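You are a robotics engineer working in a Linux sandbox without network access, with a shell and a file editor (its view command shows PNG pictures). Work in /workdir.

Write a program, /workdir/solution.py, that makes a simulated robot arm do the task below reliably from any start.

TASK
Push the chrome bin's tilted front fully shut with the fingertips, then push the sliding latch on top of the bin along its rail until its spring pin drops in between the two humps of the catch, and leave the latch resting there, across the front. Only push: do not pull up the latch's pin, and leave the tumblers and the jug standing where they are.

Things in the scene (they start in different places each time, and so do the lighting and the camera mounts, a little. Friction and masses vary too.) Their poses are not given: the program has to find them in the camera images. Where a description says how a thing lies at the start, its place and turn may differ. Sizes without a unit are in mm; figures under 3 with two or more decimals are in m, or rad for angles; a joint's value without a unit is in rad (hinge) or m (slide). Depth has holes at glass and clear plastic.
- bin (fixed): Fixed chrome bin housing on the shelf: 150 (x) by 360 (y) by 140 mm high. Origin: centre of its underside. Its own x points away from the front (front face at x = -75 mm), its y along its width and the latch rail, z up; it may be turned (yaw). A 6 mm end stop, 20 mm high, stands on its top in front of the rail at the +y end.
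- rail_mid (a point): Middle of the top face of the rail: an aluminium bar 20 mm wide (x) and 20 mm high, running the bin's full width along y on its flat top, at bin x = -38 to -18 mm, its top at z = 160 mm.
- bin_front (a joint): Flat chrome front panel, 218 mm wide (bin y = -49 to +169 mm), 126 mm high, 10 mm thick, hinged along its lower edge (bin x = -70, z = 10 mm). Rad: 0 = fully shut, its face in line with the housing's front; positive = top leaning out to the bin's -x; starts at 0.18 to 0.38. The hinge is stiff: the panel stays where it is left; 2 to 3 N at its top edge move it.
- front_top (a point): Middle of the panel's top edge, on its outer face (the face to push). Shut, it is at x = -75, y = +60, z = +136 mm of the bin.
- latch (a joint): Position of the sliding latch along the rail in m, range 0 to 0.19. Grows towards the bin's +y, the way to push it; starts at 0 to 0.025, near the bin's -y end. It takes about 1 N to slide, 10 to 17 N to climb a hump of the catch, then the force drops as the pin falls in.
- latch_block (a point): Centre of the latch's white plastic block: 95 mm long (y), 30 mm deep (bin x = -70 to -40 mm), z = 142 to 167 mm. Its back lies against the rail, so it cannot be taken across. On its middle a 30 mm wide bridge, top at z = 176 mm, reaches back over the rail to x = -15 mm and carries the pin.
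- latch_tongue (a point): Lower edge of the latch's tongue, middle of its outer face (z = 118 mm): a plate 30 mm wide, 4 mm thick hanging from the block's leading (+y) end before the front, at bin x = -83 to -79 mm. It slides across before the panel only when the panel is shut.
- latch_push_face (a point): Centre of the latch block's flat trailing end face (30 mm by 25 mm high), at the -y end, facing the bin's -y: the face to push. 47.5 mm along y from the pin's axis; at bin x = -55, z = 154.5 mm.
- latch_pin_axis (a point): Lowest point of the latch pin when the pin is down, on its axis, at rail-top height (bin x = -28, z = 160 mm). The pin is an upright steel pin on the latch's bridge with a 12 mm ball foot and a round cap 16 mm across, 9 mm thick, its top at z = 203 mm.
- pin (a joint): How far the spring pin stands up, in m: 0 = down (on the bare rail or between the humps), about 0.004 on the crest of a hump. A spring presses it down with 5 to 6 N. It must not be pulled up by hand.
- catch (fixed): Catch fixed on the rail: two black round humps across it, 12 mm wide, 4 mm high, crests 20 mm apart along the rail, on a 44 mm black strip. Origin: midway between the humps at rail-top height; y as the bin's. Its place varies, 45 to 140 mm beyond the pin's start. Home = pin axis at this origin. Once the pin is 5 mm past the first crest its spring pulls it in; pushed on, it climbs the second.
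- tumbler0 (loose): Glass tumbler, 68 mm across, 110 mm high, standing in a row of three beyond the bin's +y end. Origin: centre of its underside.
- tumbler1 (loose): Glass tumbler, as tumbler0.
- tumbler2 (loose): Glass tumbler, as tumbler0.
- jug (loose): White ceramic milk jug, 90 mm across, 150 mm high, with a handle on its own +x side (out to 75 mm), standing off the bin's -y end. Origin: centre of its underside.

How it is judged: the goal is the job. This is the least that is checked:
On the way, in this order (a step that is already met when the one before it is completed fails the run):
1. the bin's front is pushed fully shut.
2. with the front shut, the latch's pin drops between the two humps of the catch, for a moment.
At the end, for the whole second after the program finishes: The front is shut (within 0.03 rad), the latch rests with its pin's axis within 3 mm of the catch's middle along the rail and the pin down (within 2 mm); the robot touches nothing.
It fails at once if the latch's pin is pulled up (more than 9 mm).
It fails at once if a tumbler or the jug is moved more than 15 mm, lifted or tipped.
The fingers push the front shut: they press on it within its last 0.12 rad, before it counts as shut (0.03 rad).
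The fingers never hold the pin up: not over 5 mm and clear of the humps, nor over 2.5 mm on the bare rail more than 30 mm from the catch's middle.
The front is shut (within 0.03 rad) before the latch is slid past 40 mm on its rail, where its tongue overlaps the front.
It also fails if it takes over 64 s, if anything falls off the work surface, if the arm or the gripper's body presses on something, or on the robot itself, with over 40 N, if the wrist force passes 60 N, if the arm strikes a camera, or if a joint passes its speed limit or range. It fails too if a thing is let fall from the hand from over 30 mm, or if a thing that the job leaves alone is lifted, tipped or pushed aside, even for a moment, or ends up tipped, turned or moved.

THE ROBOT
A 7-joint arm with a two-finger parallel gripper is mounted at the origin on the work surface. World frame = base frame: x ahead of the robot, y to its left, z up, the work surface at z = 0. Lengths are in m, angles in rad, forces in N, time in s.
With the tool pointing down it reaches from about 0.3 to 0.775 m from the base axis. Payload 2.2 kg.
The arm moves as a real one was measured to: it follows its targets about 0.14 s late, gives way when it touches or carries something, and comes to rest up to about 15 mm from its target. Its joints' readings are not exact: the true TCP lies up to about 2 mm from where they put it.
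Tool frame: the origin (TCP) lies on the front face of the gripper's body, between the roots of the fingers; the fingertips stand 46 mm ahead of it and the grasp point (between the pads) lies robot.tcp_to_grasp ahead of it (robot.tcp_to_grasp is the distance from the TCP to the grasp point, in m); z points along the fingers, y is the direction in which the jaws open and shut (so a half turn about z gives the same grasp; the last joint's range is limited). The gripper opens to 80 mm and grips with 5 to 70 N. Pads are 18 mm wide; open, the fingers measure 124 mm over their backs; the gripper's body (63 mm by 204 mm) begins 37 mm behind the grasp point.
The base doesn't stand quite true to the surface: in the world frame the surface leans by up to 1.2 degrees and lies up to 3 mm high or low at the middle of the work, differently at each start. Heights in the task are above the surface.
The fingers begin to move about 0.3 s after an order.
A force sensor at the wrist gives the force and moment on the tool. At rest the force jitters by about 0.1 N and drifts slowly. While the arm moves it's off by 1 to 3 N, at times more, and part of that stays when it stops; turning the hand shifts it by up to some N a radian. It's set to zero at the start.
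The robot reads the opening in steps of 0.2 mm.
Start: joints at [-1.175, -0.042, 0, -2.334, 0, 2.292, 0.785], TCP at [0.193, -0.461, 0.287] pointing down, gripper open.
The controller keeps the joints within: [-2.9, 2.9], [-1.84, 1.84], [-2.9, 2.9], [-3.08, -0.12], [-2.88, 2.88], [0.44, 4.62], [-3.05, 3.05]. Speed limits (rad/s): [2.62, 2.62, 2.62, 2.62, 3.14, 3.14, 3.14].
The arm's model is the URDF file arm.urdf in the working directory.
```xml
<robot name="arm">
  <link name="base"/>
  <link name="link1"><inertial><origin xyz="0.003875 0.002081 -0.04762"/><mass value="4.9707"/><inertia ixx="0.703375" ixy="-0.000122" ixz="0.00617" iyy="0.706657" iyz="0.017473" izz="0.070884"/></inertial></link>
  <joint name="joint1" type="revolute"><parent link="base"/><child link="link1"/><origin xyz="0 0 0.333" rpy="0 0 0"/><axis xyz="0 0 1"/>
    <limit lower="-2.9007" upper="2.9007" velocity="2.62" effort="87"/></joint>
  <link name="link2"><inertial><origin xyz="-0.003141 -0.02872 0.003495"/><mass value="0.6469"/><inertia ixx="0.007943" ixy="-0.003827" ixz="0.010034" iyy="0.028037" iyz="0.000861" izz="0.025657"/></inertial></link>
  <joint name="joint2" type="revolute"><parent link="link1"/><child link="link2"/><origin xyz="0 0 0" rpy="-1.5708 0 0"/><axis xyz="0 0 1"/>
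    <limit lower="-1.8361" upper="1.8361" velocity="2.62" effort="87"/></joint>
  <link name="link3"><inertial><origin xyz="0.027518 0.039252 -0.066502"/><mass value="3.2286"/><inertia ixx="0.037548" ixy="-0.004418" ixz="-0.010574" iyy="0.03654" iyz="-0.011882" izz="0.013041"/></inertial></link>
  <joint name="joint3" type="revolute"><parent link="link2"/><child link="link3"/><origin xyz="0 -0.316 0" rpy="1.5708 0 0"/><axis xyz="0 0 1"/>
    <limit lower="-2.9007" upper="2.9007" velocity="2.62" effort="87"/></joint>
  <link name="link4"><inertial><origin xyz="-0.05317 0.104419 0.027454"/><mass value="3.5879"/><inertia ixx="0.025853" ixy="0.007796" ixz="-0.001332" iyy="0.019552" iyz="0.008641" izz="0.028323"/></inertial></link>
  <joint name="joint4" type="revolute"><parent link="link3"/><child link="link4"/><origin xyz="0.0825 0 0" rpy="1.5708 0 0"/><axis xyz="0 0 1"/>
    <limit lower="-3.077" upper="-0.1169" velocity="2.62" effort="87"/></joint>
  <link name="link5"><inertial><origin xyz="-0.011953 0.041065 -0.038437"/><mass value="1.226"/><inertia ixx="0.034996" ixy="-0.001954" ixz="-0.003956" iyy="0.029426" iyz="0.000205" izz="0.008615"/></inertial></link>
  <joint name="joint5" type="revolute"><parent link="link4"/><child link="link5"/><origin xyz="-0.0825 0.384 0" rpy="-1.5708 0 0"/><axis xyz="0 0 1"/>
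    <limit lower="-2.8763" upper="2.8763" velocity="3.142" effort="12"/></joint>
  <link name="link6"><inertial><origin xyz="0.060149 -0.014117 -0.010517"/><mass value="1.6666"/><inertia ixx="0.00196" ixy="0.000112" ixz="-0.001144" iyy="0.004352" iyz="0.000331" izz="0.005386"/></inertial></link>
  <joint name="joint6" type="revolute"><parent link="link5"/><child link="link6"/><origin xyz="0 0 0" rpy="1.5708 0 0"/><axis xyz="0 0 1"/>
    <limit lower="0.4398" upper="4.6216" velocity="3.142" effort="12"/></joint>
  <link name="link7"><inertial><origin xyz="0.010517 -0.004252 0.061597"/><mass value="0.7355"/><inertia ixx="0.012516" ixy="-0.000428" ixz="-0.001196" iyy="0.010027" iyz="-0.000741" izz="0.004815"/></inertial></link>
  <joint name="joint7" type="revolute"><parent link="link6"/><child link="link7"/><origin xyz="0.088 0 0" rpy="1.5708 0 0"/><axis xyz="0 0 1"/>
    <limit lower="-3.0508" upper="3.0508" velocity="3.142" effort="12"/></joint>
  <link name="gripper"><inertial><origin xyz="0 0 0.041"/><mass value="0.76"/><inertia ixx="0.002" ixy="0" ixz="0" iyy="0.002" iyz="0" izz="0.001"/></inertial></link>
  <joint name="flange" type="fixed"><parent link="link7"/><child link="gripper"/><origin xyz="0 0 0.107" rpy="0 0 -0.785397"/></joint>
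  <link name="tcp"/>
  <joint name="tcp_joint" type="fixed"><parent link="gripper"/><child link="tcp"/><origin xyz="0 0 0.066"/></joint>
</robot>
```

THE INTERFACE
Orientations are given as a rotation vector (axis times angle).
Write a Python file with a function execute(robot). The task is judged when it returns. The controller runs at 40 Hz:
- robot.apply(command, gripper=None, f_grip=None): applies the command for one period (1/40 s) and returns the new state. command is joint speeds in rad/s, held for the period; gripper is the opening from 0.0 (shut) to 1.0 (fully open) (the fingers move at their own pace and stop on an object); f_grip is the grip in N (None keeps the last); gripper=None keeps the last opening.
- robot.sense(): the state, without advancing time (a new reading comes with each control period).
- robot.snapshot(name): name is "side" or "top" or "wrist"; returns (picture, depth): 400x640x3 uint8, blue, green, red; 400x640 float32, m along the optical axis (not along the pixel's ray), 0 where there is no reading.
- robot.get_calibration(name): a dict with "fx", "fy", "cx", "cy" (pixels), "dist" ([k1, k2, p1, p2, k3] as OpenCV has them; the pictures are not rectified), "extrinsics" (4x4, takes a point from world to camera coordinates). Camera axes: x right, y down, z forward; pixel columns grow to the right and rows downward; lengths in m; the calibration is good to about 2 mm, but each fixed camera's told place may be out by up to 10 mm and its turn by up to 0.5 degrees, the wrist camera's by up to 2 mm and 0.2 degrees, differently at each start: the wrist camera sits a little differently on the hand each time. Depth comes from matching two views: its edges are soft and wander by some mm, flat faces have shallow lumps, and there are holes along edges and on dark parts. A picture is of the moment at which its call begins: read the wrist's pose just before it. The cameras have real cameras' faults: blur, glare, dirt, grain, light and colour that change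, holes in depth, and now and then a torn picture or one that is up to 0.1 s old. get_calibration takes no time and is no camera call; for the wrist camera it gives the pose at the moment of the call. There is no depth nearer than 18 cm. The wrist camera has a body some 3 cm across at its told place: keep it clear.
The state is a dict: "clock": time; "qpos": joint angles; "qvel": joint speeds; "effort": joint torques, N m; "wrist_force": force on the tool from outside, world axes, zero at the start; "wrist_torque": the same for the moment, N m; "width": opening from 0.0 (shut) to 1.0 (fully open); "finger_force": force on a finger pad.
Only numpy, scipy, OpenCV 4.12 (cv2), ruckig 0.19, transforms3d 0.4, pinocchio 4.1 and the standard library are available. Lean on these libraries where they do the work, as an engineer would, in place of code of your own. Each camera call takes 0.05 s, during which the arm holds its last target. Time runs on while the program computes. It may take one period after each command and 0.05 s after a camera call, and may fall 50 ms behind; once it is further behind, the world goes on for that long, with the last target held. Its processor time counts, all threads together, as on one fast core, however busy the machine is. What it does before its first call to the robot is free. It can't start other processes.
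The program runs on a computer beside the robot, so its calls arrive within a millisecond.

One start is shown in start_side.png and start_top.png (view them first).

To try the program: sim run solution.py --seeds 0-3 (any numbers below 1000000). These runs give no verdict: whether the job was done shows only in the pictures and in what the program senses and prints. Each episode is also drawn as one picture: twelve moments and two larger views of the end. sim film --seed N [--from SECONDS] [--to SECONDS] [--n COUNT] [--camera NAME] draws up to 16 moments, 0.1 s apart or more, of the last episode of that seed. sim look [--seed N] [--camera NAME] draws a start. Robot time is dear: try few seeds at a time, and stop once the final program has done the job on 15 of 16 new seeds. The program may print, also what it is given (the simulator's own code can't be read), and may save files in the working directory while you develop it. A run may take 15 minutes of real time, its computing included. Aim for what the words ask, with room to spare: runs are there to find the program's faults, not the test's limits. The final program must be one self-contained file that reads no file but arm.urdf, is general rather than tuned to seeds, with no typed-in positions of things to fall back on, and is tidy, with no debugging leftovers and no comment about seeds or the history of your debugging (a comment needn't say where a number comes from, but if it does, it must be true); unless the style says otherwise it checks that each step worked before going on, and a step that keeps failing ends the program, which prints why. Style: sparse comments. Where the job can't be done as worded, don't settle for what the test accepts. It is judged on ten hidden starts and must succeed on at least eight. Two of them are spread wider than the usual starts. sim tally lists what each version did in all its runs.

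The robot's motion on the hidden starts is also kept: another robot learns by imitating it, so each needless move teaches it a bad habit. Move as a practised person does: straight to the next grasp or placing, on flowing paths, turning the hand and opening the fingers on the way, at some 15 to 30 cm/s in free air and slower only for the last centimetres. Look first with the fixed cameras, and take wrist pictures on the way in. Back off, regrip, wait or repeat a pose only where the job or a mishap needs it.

```bash
cd /workdir; ls -la; sim --help; nproc
```

View /workdir/start_side.png

View /workdir/start_top.png

```text
total 628
drwxr-xr-x  3 agent agent   4096 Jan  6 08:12 .
drwxr-xr-x 23 root  root    4096 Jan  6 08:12 ..
-rw-r--r--  1 agent agent   3567 Jan  1  1970 arm.urdf
drwxr-xr-x  2 agent agent   4096 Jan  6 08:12 pics
-rw-r--r--  1 agent agent 341023 Jan  1  1970 start_side.png
-rw-r--r--  1 agent agent 280315 Jan  1  1970 start_top.png
usage: sim [-h] {run,look,film,tally} ...

positional arguments:
  {run,look,film,tally}

options:
  -h, --help            show this help message and exit
4
```

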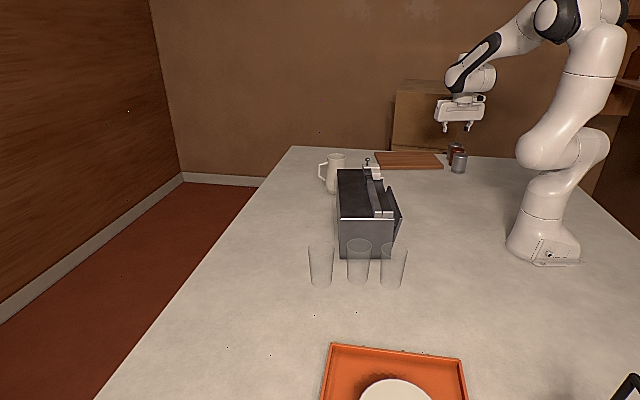

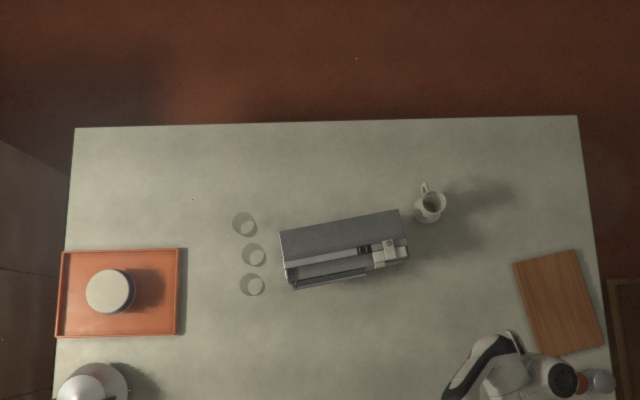

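```bash
cd /workdir; sim run --help; sim look --help; sim film --help; sim tally --help; ls pics; python3 -c "import matplotlib" ; python3 --version
cat > cap.py <<'E'
import numpy as np, pickle, time, os
def execute(robot):
    d={}
    for n in ('top','side','wrist'):
        d[n]=(robot.snapshot(n),robot.get_calibration(n))
    d['s']=robot.sense()
    print(d['s'],robot.tcp_to_grasp, [a for a in dir(robot) if a[0]!='_'])
    for n in ('top','side','wrist'): print(n,d[n][1])
    os.makedirs('data',exist_ok=True)
    pickle.dump(d,open('data/start_%d.pkl'%(time.time_ns()),'wb'))
E
sim run cap.py --seeds 0-0
```

```text
usage: sim run [-h] [--seeds SEEDS] [--film] program

positional arguments:
  program

options:
  -h, --help     show this help message and exit
  --seeds SEEDS
  --film
usage: sim look [-h] [--seed SEED] [--camera CAMERA]

options:
  -h, --help       show this help message and exit
  --seed SEED
  --camera CAMERA
usage: sim film [-h] [--seed SEED] [--from START] [--to STOP] [--n N]
                [--camera CAMERA]

options:
  -h, --help       show this help message and exit
  --seed SEED
  --from START
  --to STOP
  --n N
  --camera CAMERA
usage: sim tally [-h] [program]

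positional arguments:
  program

options:
  -h, --help  show this help message and exit
Python 3.13.15
seed 0: ran (1.45 s)
  peaks (forces smoothed over 0.04 s; joint_speed as a share of its limit): {'wrist_N': 0.04, 'joint_speed': 0.0}
  printed:
    {'clock': 0.15, 'qpos': array([-1.17510140e+00, -4.07612300e-02,  1.28845449e-04, -2.33395396e+00,
           -1.06742505e-06,  2.29226090e+00,  7.85402498e-01]), 'qvel': array([-0.00146077,  0.00026195,  0.00048799, -0.00026185,  0.0019918 ,
            0.0021869 , -0.00084256]), 'effort': array([ -0.09465286, -26.68271753,  -0.17067469,  21.01711687,
             0.45582172,   2.31270874,  -0.14036102]), 'wrist_force': array([ 0.00088667,  0.07566325, -0.07795427]), 'wrist_torque': array([ 0.00230401, -0.01386901, -0.00446028]), 'finger_force': 0.0, 'width': 1.0002484472049689} 0.0374 ['Unreachable', 'apply', 'get_calibration', 'sense', 'snapshot', 'tcp_to_grasp']
    top {'fx': 507.33333333333337, 'fy': 507.33333333333337, 'cx': 332.16666666666663, 'cy': 208.16666666666669, 'dist': array([-0.0148,  0.    ,  0.    ,  0.    ,  0.    ]), 'extrinsics': array([[-0.02311869, -0.99963944, -0.01365683,  0.00743359],
           [-0.97510261,  0.02556058, -0.22027608,  0.65751958],
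           [ 0.22054573,  0.00822431, -0.97534196,  1.47525425],
           [ 0.        ,  0.        ,  0.        ,  1.        ]])}
    side {'fx': 359.50000000000006, 'fy': 359.11111111111114, 'cx': 327.5388888888889, 'cy': 200.0, 'dist': array([-5.457e-02,  6.415e-02,  2.800e-04, -1.000e-05, -2.073e-02]), 'extrinsics': array([[-0.98513292, -0.17073562,  0.01903864,  0.63508289],
           [-0.0939878 ,  0.44287657, -0.89164266,  0.16234643],
           [ 0.1438034 , -0.88017594, -0.45233935,  1.09879433],
           [ 0.        ,  0.        ,  0.        ,  1.        ]])}
    wrist {'fx': 359.67777777777775, 'fy': 360.9666666666667, 'cx': 319.5, 'cy': 199.5, 'dist': array([-0.06029,  0.06   ,  0.     ,  0.     ,  0.     ]), 'extrinsics': array([[-0.92282457, -0.385218  ,  0.00137901,  0.01155527],
           [-0.36181639,  0.86798155,  0.3401425 ,  0.42757766],
           [-0.13222597,  0.31339291, -0.94037289,  0.50761368],
           [ 0.        ,  0.        ,  0.        ,  1.        ]])}
1 run
Traceback (most recent call last):
  File "<string>", line 1, in <module>
    import matplotlib
ModuleNotFoundError: No module named 'matplotlib'
```

```bash
cd /workdir; sed -i '/print/d' cap.py; rm data/*; for s in 0 1 2 3 4 5 6 7; do sim run cap.py --seeds $s-$s >/dev/null; mv data/start_1* data/s$s.pkl; done; ls data pics
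cat > v.py <<'E'
import pickle,cv2,numpy as np
rows=[]
for s in range(8):
    d=pickle.load(open(f'data/s{s}.pkl','rb'))
    (im,dp),c=d['top']
    E=c['extrinsics'];print(np.linalg.inv(E)[:3,3], np.linalg.inv(d['side'][1]['extrinsics'])[:3,3])
    v,u=np.mgrid[:400,:640]
    P=np.stack([(u-c['cx'])/c['fx']*dp,(v-c['cy'])/c['fy']*dp,dp],-1)
    W=(P-E[:3,3])@E[:3,:3]
    z=cv2.applyColorMap(np.clip((W[...,2]+.02)/.22*255,0,255).astype(np.uint8),cv2.COLORMAP_TURBO); z[dp==0]=0
    rows.append(np.hstack([cv2.resize(x[150:330,200:470],None,fx=1.8,fy=1.8,interpolation=cv2.INTER_CUBIC) for x in (im,z)]))
cv2.imwrite('a.png',np.hstack([np.vstack(rows[:4]),np.vstack(rows[4:])]))
s=d['s'];print(np.linalg.inv(d['wrist'][1]['extrinsics']))
cv2.imwrite('b.png',d['wrist'][0][0])
E
python3 v.py
```

View /workdir/a.png

View /workdir/b.png

```text
data:
s0.pkl
s1.pkl
s2.pkl
s3.pkl
s4.pkl
s5.pkl
s6.pkl
s7.pkl

pics:
[ 0.31595988 -0.02150863  1.58381472] [0.48288929 1.00366419 0.6296918 ]
[0.31949453 0.00996083 1.60446933] [0.49281011 1.02521674 0.63194089]
[3.02235432e-01 9.33006638e-04 1.60721625e+00] [0.47742114 1.02176973 0.6661885 ]
[ 0.28860189 -0.00254119  1.59993702] [0.4498604  1.03474264 0.61835512]
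[3.13685706e-01 1.81052768e-04 1.60767645e+00] [0.50540649 0.99828724 0.64643469]
[ 0.30557509 -0.0085711   1.58885846] [0.46342286 1.00971297 0.65494579]
[ 0.35316418 -0.01181621  1.6014349 ] [0.49026571 1.01271197 0.64029946]
[ 0.27391781 -0.02904419  1.58189212] [0.45720028 0.99807307 0.65463774]
[[-0.92280935 -0.36185026 -0.1322395   0.23251138]
 [-0.38525445  0.86796749  0.31338705 -0.52575329]
 [ 0.0013804   0.34014236 -0.94037294  0.33189856]
 [ 0.          0.          0.          1.        ]]
```

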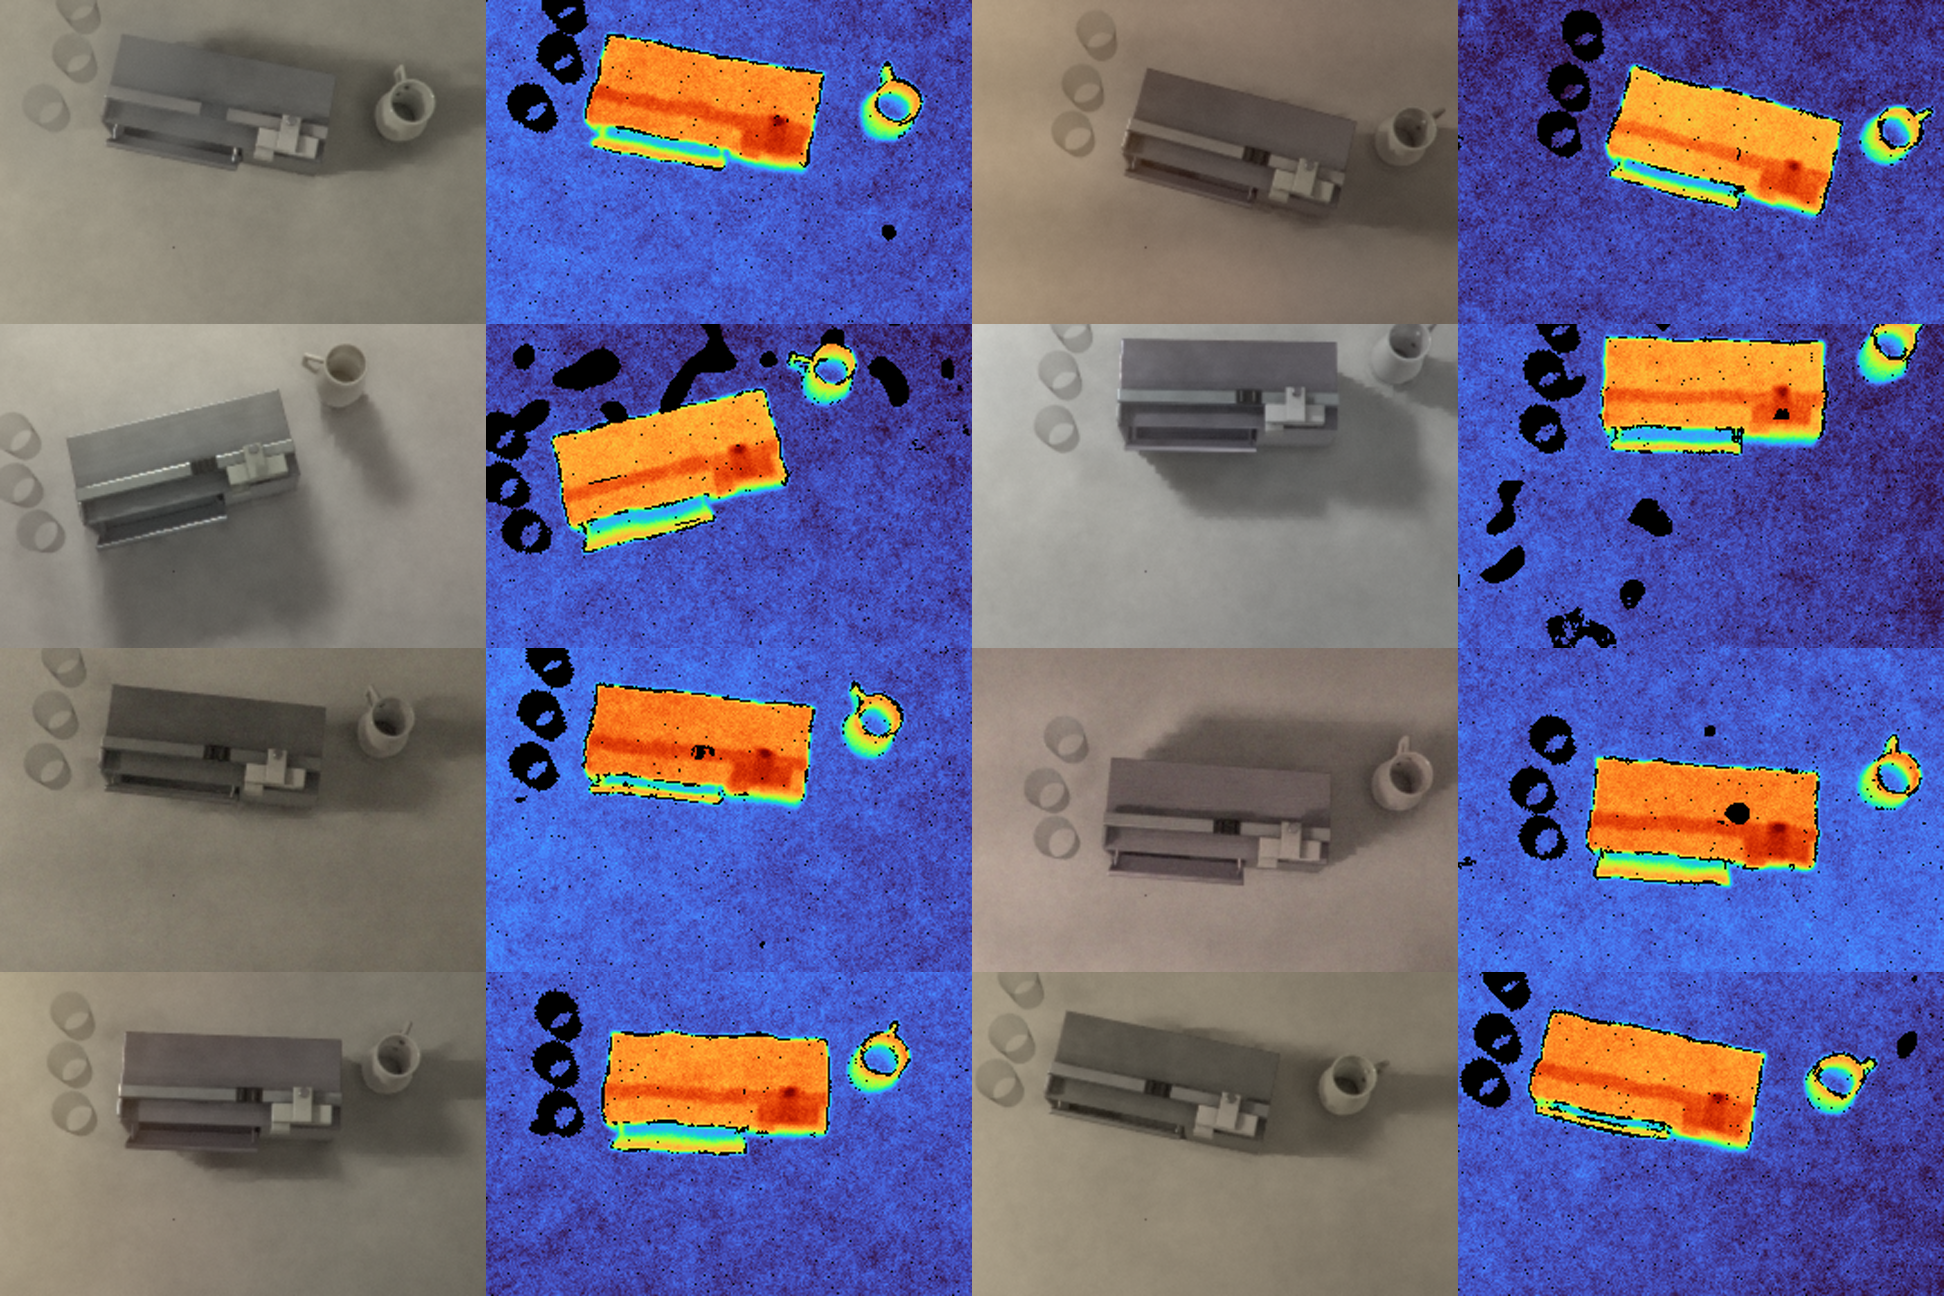

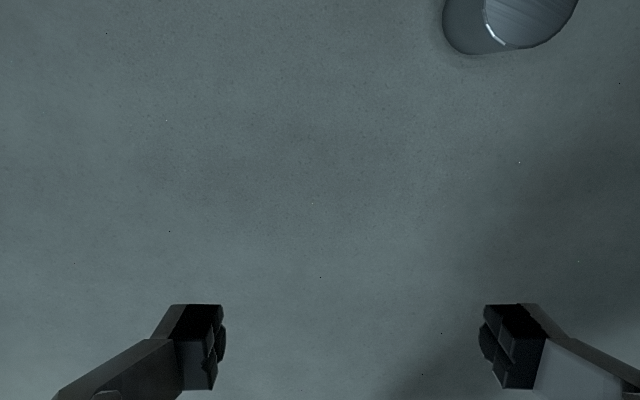

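```bash
cd /workdir; cat > base.py <<'E'
import cv2
import numpy as np
import pinocchio as pin
from scipy.spatial.transform import Rotation
from scipy.interpolate import BSpline
cv2.setNumThreads(1)
DT=0.025
def rays(cal, step):
    v,u=np.mgrid[0:400:step,0:640:step].astype(np.float32)
    K=np.array([[cal['fx'],0,cal['cx']],[0,cal['fy'],cal['cy']],[0,0,1]])
    xy=cv2.undistortPoints(np.stack([u,v],-1).reshape(-1,1,2),K,np.asarray(cal['dist'])).reshape(*u.shape,2)
    return np.dstack([xy,np.ones(u.shape,np.float32)])
def cloud(depth,cal,step):
    d=depth[::step,::step]; T=np.linalg.inv(cal['extrinsics'])
    return (rays(cal,step)*d[...,None])@T[:3,:3].T+T[:3,3], d>0
def coarse(depth,cal):
    P,ok=cloud(depth,cal,1)
    r=np.hypot(P[...,0],P[...,1])
    area=ok&(P[...,0]>.25)&(r<.95)&(abs(P[...,1])<.55)
    Q=P[area&(abs(P[...,2])<.04)][::7]; A=np.c_[Q[:,:2],np.ones(len(Q))]; k=np.ones(len(Q),bool)
    for tol in (.015,.008,.006):
        pl=np.linalg.lstsq(A[k],Q[k,2],rcond=None)[0]; k=abs(A@pl-Q[:,2])<tol
    h=P[...,2]-P[...,:2]@pl[:2]-pl[2]
    m=(area&(h>.125)&(h<.21)).astype(np.uint8)
    m2=cv2.morphologyEx(cv2.morphologyEx(m,cv2.MORPH_CLOSE,np.ones((2,2))),cv2.MORPH_OPEN,np.ones((7,7)))
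    n,lab,st,_=cv2.connectedComponentsWithStats(m2)
    i=1+np.argmax(st[1:,4]); pts=P[(lab==i)&(m>0)]
    (cx,cy),(w,l),a=cv2.minAreaRect(pts[:,:2].astype(np.float32))
    if w>l: w,l,a=l,w,a+90
    a=np.radians((a+90)%180-90)
    return cx,cy,a,w,l,pl
E
cat > v.py <<'E'
from base import *
import pickle
np.set_printoptions(precision=4,suppress=True)
for s in range(8):
    d=pickle.load(open(f'data/s{s}.pkl','rb'))
    r=coarse(d['top'][0][1],d['top'][1]); print(np.array(r[:5]),r[5])
E
python3 v.py
cat > exp1_body.py <<'E'
import pickle,time
model=pin.buildModelFromUrdf('arm.urdf'); data=model.createData(); FID=model.getFrameId('tcp')
def fk(q):
    pin.framesForwardKinematics(model,data,q); T=data.oMf[FID]
    return T.translation+T.rotation[:,2]*.046,T.rotation.copy()
def ik(q,p,R):
    q=q.copy()
    for _ in range(3):
        p0,R0=fk(q); J=pin.computeFrameJacobian(model,data,q,FID,pin.LOCAL_WORLD_ALIGNED).copy()
        J[:3]+=np.cross(J[3:].T,R0[:,2]*.046).T
        q+=J.T@np.linalg.solve(J@J.T+1e-5*np.eye(6),np.r_[p-p0,pin.log3(R@R0.T)])
    return q
def execute(robot):
    im,dp=robot.snapshot('top'); cx,cy,a,*_=coarse(dp,robot.get_calibration('top'))
    Rb=Rotation.from_euler('z',a).as_matrix(); o=np.array([cx,cy,0])
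    Rt=Rb@Rotation.from_euler('y',-.3).as_matrix()@np.array([[0,-1,0],[-1,0,0],[0,0,-1.]])
    s=robot.sense(); q=s['qpos'].copy(); log=[]; pics=[]
    def snap():
        s=robot.sense(); c=robot.get_calibration('wrist'); pics.append((s,c,robot.snapshot('wrist')))
    def go(pts,T,snaps=()):
        nonlocal q
        p0,R0=fk(q); pts=np.array([p0]+[o+Rb@p for p in pts]); k=min(3,len(pts)-1)
        sp=BSpline(np.r_[[0]*k,np.linspace(0,1,len(pts)-k+1),[1]*k],pts,k); w=pin.log3(Rt@R0.T); n=int(T/DT)
        for i in range(1,n+1):
            u=i/n; u=u*u*(3-2*u); ur=min(1,u/.5); ur=ur*ur*(3-2*ur)
            qn=ik(q,sp(u),pin.exp3(w*ur)@R0); s=robot.apply((qn-q)/DT,gripper=0.,f_grip=20); q=qn; log.append((s,q,fk(q)[0],fk(s['qpos'])[0]))
            if i in snaps: snap()
    go([[-.17,-.25,.29],[-.17,.0,.29],[-.17,.04,.14]],3.,range(36,110,8))
    go([[-.17,.04,.14]],.8); snap()
    go([[-.13,0,.24],[-.1,-.2,.26],[-.07,-.21,.22]],2.,(30,45,60)); go([[-.07,-.21,.22]],.6); snap()
    pickle.dump(dict(log=log,pics=pics,o=o,a=a),open('data/run.pkl','wb'))
E
cat base.py exp1_body.py > exp1.py; for s in 0 2; do sim run exp1.py --seeds $s-$s; mv data/run.pkl data/e1_$s.pkl; done; ls pics
```

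```text
[ 0.6507  0.0212 -0.2224  0.1552  0.3545] [-0.0035  0.0132  0.0041]
[0.5902 0.1054 0.1845 0.1519 0.3562] [-0.0191  0.0078  0.0077]
[ 0.6687  0.0328 -0.1751  0.1543  0.3575] [0.0066 0.0159 0.001 ]
[0.6117 0.0223 0.0162 0.1533 0.3573] [ 0.0172  0.0008 -0.0092]
[ 0.5857 -0.041  -0.2244  0.1535  0.3579] [-0.016  -0.0026  0.0024]
[ 0.7    -0.0449 -0.1053  0.1514  0.3576] [-0.002   0.0185 -0.0024]
[ 0.5469 -0.0302 -0.054   0.1517  0.3587] [-0.0146 -0.0023  0.0135]
[ 0.6293  0.0915 -0.1325  0.1538  0.3566] [ 0.0141  0.0167 -0.0095]
seed 0: ran (8.52 s, 0.05 s of it while the program computed)
  peaks (forces smoothed over 0.04 s; joint_speed as a share of its limit): {'wrist_N': 1.46, 'joint_speed': 0.84}
seed 0 drawn, picture: /workdir/pics/film_10_0.png
1 run
seed 2: ran (8.52 s, 0.05 s of it while the program computed)
  peaks (forces smoothed over 0.04 s; joint_speed as a share of its limit): {'wrist_N': 1.77, 'joint_speed': 0.73}
seed 2 drawn, picture: /workdir/pics/film_11_2.png
1 run
film_10_0.png
film_11_2.png
```

```bash
cd /workdir; cat > v.py <<'E'
from base import *
import pickle
np.set_printoptions(precision=1,suppress=True,linewidth=160)
d=pickle.load(open('data/e1_0.pkl','rb'))
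for s,q,pt,pm in d['log'][::6]: print('%.2f'%s['clock'],pt*1e3,(pm-pt)*1e3,(s['qpos']-q)*1e3,s['wrist_force'],s['qvel'])
print(d['log'][140][1].round(2).tolist())
t=[]
for s,c,(im,dp) in d['pics']:
    P,ok=cloud(dp,c,1)
    z=cv2.applyColorMap(np.clip((P[...,2]+.02)/.22*255,0,255).astype(np.uint8),cv2.COLORMAP_TURBO); z[~ok]=0
    t.append(np.hstack([im,z]))
print(len(t))
t=[t[i] for i in (1,2,3,4,5,7,10,12,13,14)]
cv2.imwrite('a.png',cv2.resize(np.hstack([np.vstack(t[:5]),np.vstack(t[5:])]),None,fx=.78,fy=.78,interpolation=cv2.INTER_AREA))
E
python3 v.py
```

View /workdir/a.png

View /workdir/pics/film_10_0.png

```text
0.12 [ 192.9 -461.2  241. ] [-0.1 -0.2 -0. ] [-0.2  0.3 -0.2  0.3 -0.   0.  -0.4] [ 0.  -0.1  0.1] [-0. -0.  0. -0.  0.  0. -0.]
0.28 [ 199.7 -453.2  242.4] [-6.5 -7.9 -1.5] [ -9.1  15.5  -8.9  14.3  -1.2   1.  -19. ] [-0.3 -0.7 -0.1] [ 0. -0.  0. -0. -0. -0. -0.]
0.42 [ 215.4 -434.4  245.7] [-15.5 -22.3  -6.1] [-25.   50.5 -21.4  42.9  -8.7   2.7 -56.6] [-2.  -0.9  1.3] [ 0.1 -0.   0.1 -0.  -0.  -0.   0.2]
0.57 [ 238.2 -406.1  250.2] [-19.9 -36.2 -12.4] [-35.8  91.5 -31.5  72.8 -30.2   3.  -81.4] [-2.5  0.6 -1.7] [ 0.2 -0.1  0.2 -0.2  0.1 -0.   0.5]
0.72 [ 265.8 -369.9  255.5] [-19.4 -45.2 -14.9] [ -41.   117.9  -38.7   93.   -52.2   -3.2 -103.1] [-2.1 -2.9 -0.4] [ 0.3 -0.3  0.3 -0.3  0.2  0.   0.6]
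0.88 [ 296.2 -327.5  260.9] [-17.6 -49.2 -13.5] [ -45.3  128.3  -45.5  104.7  -71.9  -22.8 -127.8] [ 0.  -1.3 -1.4] [ 0.3 -0.4  0.4 -0.3  0.4 -0.   0.8]
1.07 [ 327.4 -280.6  265.6] [ -5.9 -34.7  -7.9] [ -33.6  105.2  -33.7   91.4  -65.5  -43.1 -107. ] [2.5 3.4 1. ] [ 0.3 -0.5  0.4 -0.4  0.3  0.2  0.8]
1.23 [ 357.7 -231.1  268.9] [-13.2 -44.6  -6.4] [ -49.1  107.3  -62.2   94.7  -91.5  -67.9 -162.6] [ 1.6 -0.6  0.3] [ 0.3 -0.4  0.4 -0.4  0.6  0.3  1. ]
1.43 [ 385.8 -180.9  270.2] [-10.8 -40.5  -5. ] [ -45.9   87.8  -72.1   74.1  -81.2  -70.1 -163.8] [ 2.  -2.  -2.1] [ 0.3 -0.3  0.5 -0.3  0.5  0.4  1. ]
1.62 [ 410.7 -131.8  268.7] [ -6.8 -32.9  -3.4] [ -32.2   62.3  -72.4   47.8  -56.8  -55.9 -138.5] [3.1 0.8 2.6] [ 0.3 -0.2  0.5 -0.2  0.3  0.3  1. ]
1.82 [432.  -85.4 264.1] [ -5.3 -25.7  -1.3] [-16.6  31.7 -62.8  19.1 -29.9 -32.7 -92.7] [3.7 0.5 1.1] [ 0.2 -0.   0.6 -0.   0.1  0.2  0.8]
1.98 [449.5 -43.3 256.2] [-11.7 -33.7   2.5] [  -5.2   -1.9  -87.8   -6.1  -13.8  -36.  -106. ] [ 3.1 -3.2  1.1] [ 0.1  0.   0.6 -0.   0.   0.2  0.7]
2.17 [463.3  -6.4 245. ] [-15.5 -28.5   6.5] [ 16.1 -46.6 -82.3 -28.9  16.3 -41.6 -97.7] [ 1.3 -1.8  1.2] [0.  0.  0.5 0.  0.  0.2 0.5]
2.38 [473.7  24.5 230.8] [-16.2 -17.9  10.2] [ 54.8 -75.6 -84.8 -38.3  61.5 -45.8 -95.1] [ 1.8 -1.5  1. ] [-0.1  0.2  0.5  0.1 -0.1  0.2  0.5]
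2.58 [481.2  49.1 214.4] [-15.2 -13.3  10.2] [ 79.4 -84.2 -88.1 -37.2  74.4 -44.8 -84.2] [ 2.6 -0.7  0.9] [-0.4  0.3  0.7  0.1 -0.3  0.3  0.6]
2.73 [486.3  67.8 196.7] [-15.  -16.6  14. ] [ 148.1 -100.8 -153.9  -36.   122.5  -58.5 -124.2] [ 3.9 -0.8 -0.5] [-0.7  0.3  0.8  0.1 -0.7  0.3  0.7]
2.92 [489.7  80.9 179.2] [-13.1 -12.7  10. ] [ 248.   -85.8 -238.3  -31.7  127.1  -48.4 -115.4] [ 4.6 -2.1  1. ] [-1.1  0.3  1.2  0.1 -0.8  0.3  0.7]
3.12 [491.8  89.5 163.2] [-11.5  -7.9   3.2] [ 220.   -14.9 -222.6  -27.6   -7.   -30.6   -6.7] [ 2.9 -1.1 -0.1] [-1.5  0.1  1.6  0.1 -0.   0.2  0. ]
3.33 [493.   94.6 150.4] [-7.2 -4.7  3.8] [  97.6   25.2 -112.7  -19.9  -62.2  -19.8   37. ] [ 4.2 -2.3  0.1] [-0.9 -0.   1.   0.1  0.2  0.1 -0.1]
3.48 [493.5  97.1 142.3] [-7.2 -1.8  6.5] [ 70.4  46.4 -87.4 -20.7 -67.3 -22.4  42.1] [ 3.1 -1.3  0.7] [-0.5 -0.   0.6  0.   0.3  0.1 -0.2]
3.62 [493.7  97.7 140. ] [-7.5  0.5  3.7] [ 31.3  42.7 -40.8 -20.  -44.2 -15.1  27.9] [ 2.7 -1.8 -0.2] [-0.3 -0.1  0.3  0.   0.1  0.1 -0.1]
3.77 [493.7  97.7 140. ] [-7.5  0.5  0.5] [ 12.5  31.3 -17.9 -18.1 -34.8 -10.4  24.6] [ 3.2 -1.9  0.9] [-0.  -0.1  0.   0.   0.   0.  -0. ]
3.92 [493.7  97.7 140. ] [-7.3  0.4 -0.2] [ 11.7  26.5 -16.1 -16.8 -33.2 -10.   24.6] [ 3.  -1.6  0.7] [-0. -0. -0.  0.  0. -0.  0.]
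4.08 [493.7  97.7 140. ] [-7.   0.4 -0. ] [ 11.7  26.3 -16.1 -16.3 -33.1 -10.   24.6] [ 3.  -1.6  1.1] [-0. -0.  0.  0. -0. -0. -0.]
4.22 [493.7  97.7 140. ] [-6.9  0.4  0. ] [ 11.7  26.3 -16.1 -16.1 -33.1 -10.   24.6] [ 3.1 -1.6  0.9] [ 0. -0. -0.  0.  0. -0. -0.]
4.38 [493.7  97.7 140. ] [-6.9  0.4  0. ] [ 11.7  26.3 -16.1 -16.1 -33.1 -10.   24.6] [ 3.2 -1.5  1. ] [ 0. -0. -0. -0. -0.  0. -0.]
4.58 [494.7  96.  143.3] [-7.9  2.2 -3.2] [ -5.4  19.    8.4 -17.  -18.3  -1.9  18.7] [ 3.  -1.5  0.7] [ 0. -0.  0.  0.  0.  0.  0.]
4.72 [498.   89.1 154.8] [ -8.6   6.6 -12.5] [-61.8  -7.9  86.6 -17.   36.3  25.6  -2.2] [ 3.1 -1.2  0.4] [ 0.1 -0.  -0.3  0.  -0.  -0.  -0. ]
4.88 [502.5  75.3 171.7] [ -5.7   8.5 -20. ] [-117.8  -55.1  162.   -13.8   96.6   54.8  -36.1] [ 3.  -2.4  0.1] [ 0.5  0.  -0.8  0.1 -0.4 -0.2  0. ]
5.03 [507.1  53.1 190.7] [ -1.   11.8 -20.7] [-243.5 -105.8  303.9   -8.   129.1   66.2  -48.4] [ 4.1 -1.3 -0.8] [ 1.1  0.2 -1.5  0.1 -0.8 -0.3  0.3]
5.17 [511.   22.6 208.8] [  1.5  22.6 -13.4] [-246.9  -30.2  301.3   -8.3  -66.4   62.8  116.3] [ 3.  -3.8  0.5] [ 1.8  0.2 -2.2  0.   0.1 -0.4 -0.5]
5.38 [514.  -14.2 223.7] [ -2.5  32.9 -13. ] [-65.7   8.3 134.8 -20.1 -78.7  48.4 125.7] [ 2.7 -0.3  1. ] [ 0.5  0.  -0.8  0.   0.5 -0.2 -0.7]
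5.53 [516.4 -53.6 233.8] [ -3.9  42.9 -15.7] [-17.2   4.7 108.2 -32.1 -49.2  48.9 114.9] [ 2.6 -1.2  2.4] [ 0.1 -0.  -0.6  0.1  0.3 -0.2 -0.7]
5.72 [518.8 -91.1 238.7] [-3.7 28.9 -7.3] [ 12.7 -23.8  51.5 -33.1 -14.8  29.5  62.7] [ 4.3 -4.2  2.6] [-0.1  0.  -0.3  0.1  0.  -0.1 -0.4]
5.88 [ 521.8 -122.5  238.8] [-5.8 34.7 -1.8] [ 34.9 -64.5  41.8 -46.2  35.1  19.7  41.8] [ 3.6 -2.5  2.1] [-0.2  0.1 -0.1  0.1 -0.  -0.  -0.3]
6.03 [ 525.4 -145.4  235.1] [-8.  32.8  3.9] [ 34.3 -96.6  37.8 -54.5  83.9  10.9   4.9] [ 3.  -1.2  2.5] [-0.2  0.3 -0.1  0.1 -0.4  0.  -0. ]
6.22 [ 529.6 -159.2  229.5] [-8.6 21.6  5.3] [  8.6 -87.6  37.3 -46.3  89.5   1.3 -30.9] [ 2.  -3.2  1.3] [-0.1  0.3 -0.1  0.1 -0.4 -0.  -0. ]
6.38 [ 533.4 -165.8  224. ] [-8.8 17.5  5.7] [ -5.6 -78.5  41.1 -40.6  89.5  -6.9 -55.1] [ 3.4 -2.   0.5] [-0.   0.3 -0.1  0.1 -0.5  0.   0.2]
6.53 [ 535.7 -168.   220.5] [-7.3 13.6  3.8] [-14.4 -55.6  40.3 -30.3  66.3 -10.4 -49.9] [ 2.4 -2.6  0.6] [-0.   0.3 -0.1  0.1 -0.3  0.   0.2]
6.67 [ 536.1 -168.2  220. ] [-4.6 11.3  0.2] [-15.9 -27.6  35.5 -19.8  39.9  -7.7 -37. ] [ 3.3 -1.7  1. ] [ 0.   0.1 -0.   0.1 -0.1  0.   0. ]
6.83 [ 536.1 -168.2  220. ] [-3.2 11.2 -1.2] [-15.9 -16.3  34.5 -15.2  34.3  -7.  -35. ] [ 3.2 -1.5  0.8] [-0.  0. -0.  0. -0.  0.  0.]
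6.97 [ 536.1 -168.2  220. ] [-2.9 11.1 -0.9] [-15.9 -16.   34.5 -14.3  33.9  -7.  -34.8] [ 2.9 -1.3  1. ] [-0. -0. -0.  0.  0.  0.  0.]
7.12 [ 536.1 -168.2  220. ] [-2.8 11.1 -0.8] [-15.9 -16.   34.5 -14.1  33.9  -7.  -34.7] [ 2.8 -1.6  0.8] [ 0.  0. -0. -0.  0.  0. -0.]
[-1.85, -0.24, 2.13, -2.57, 0.25, 2.95, 2.66]
15
```

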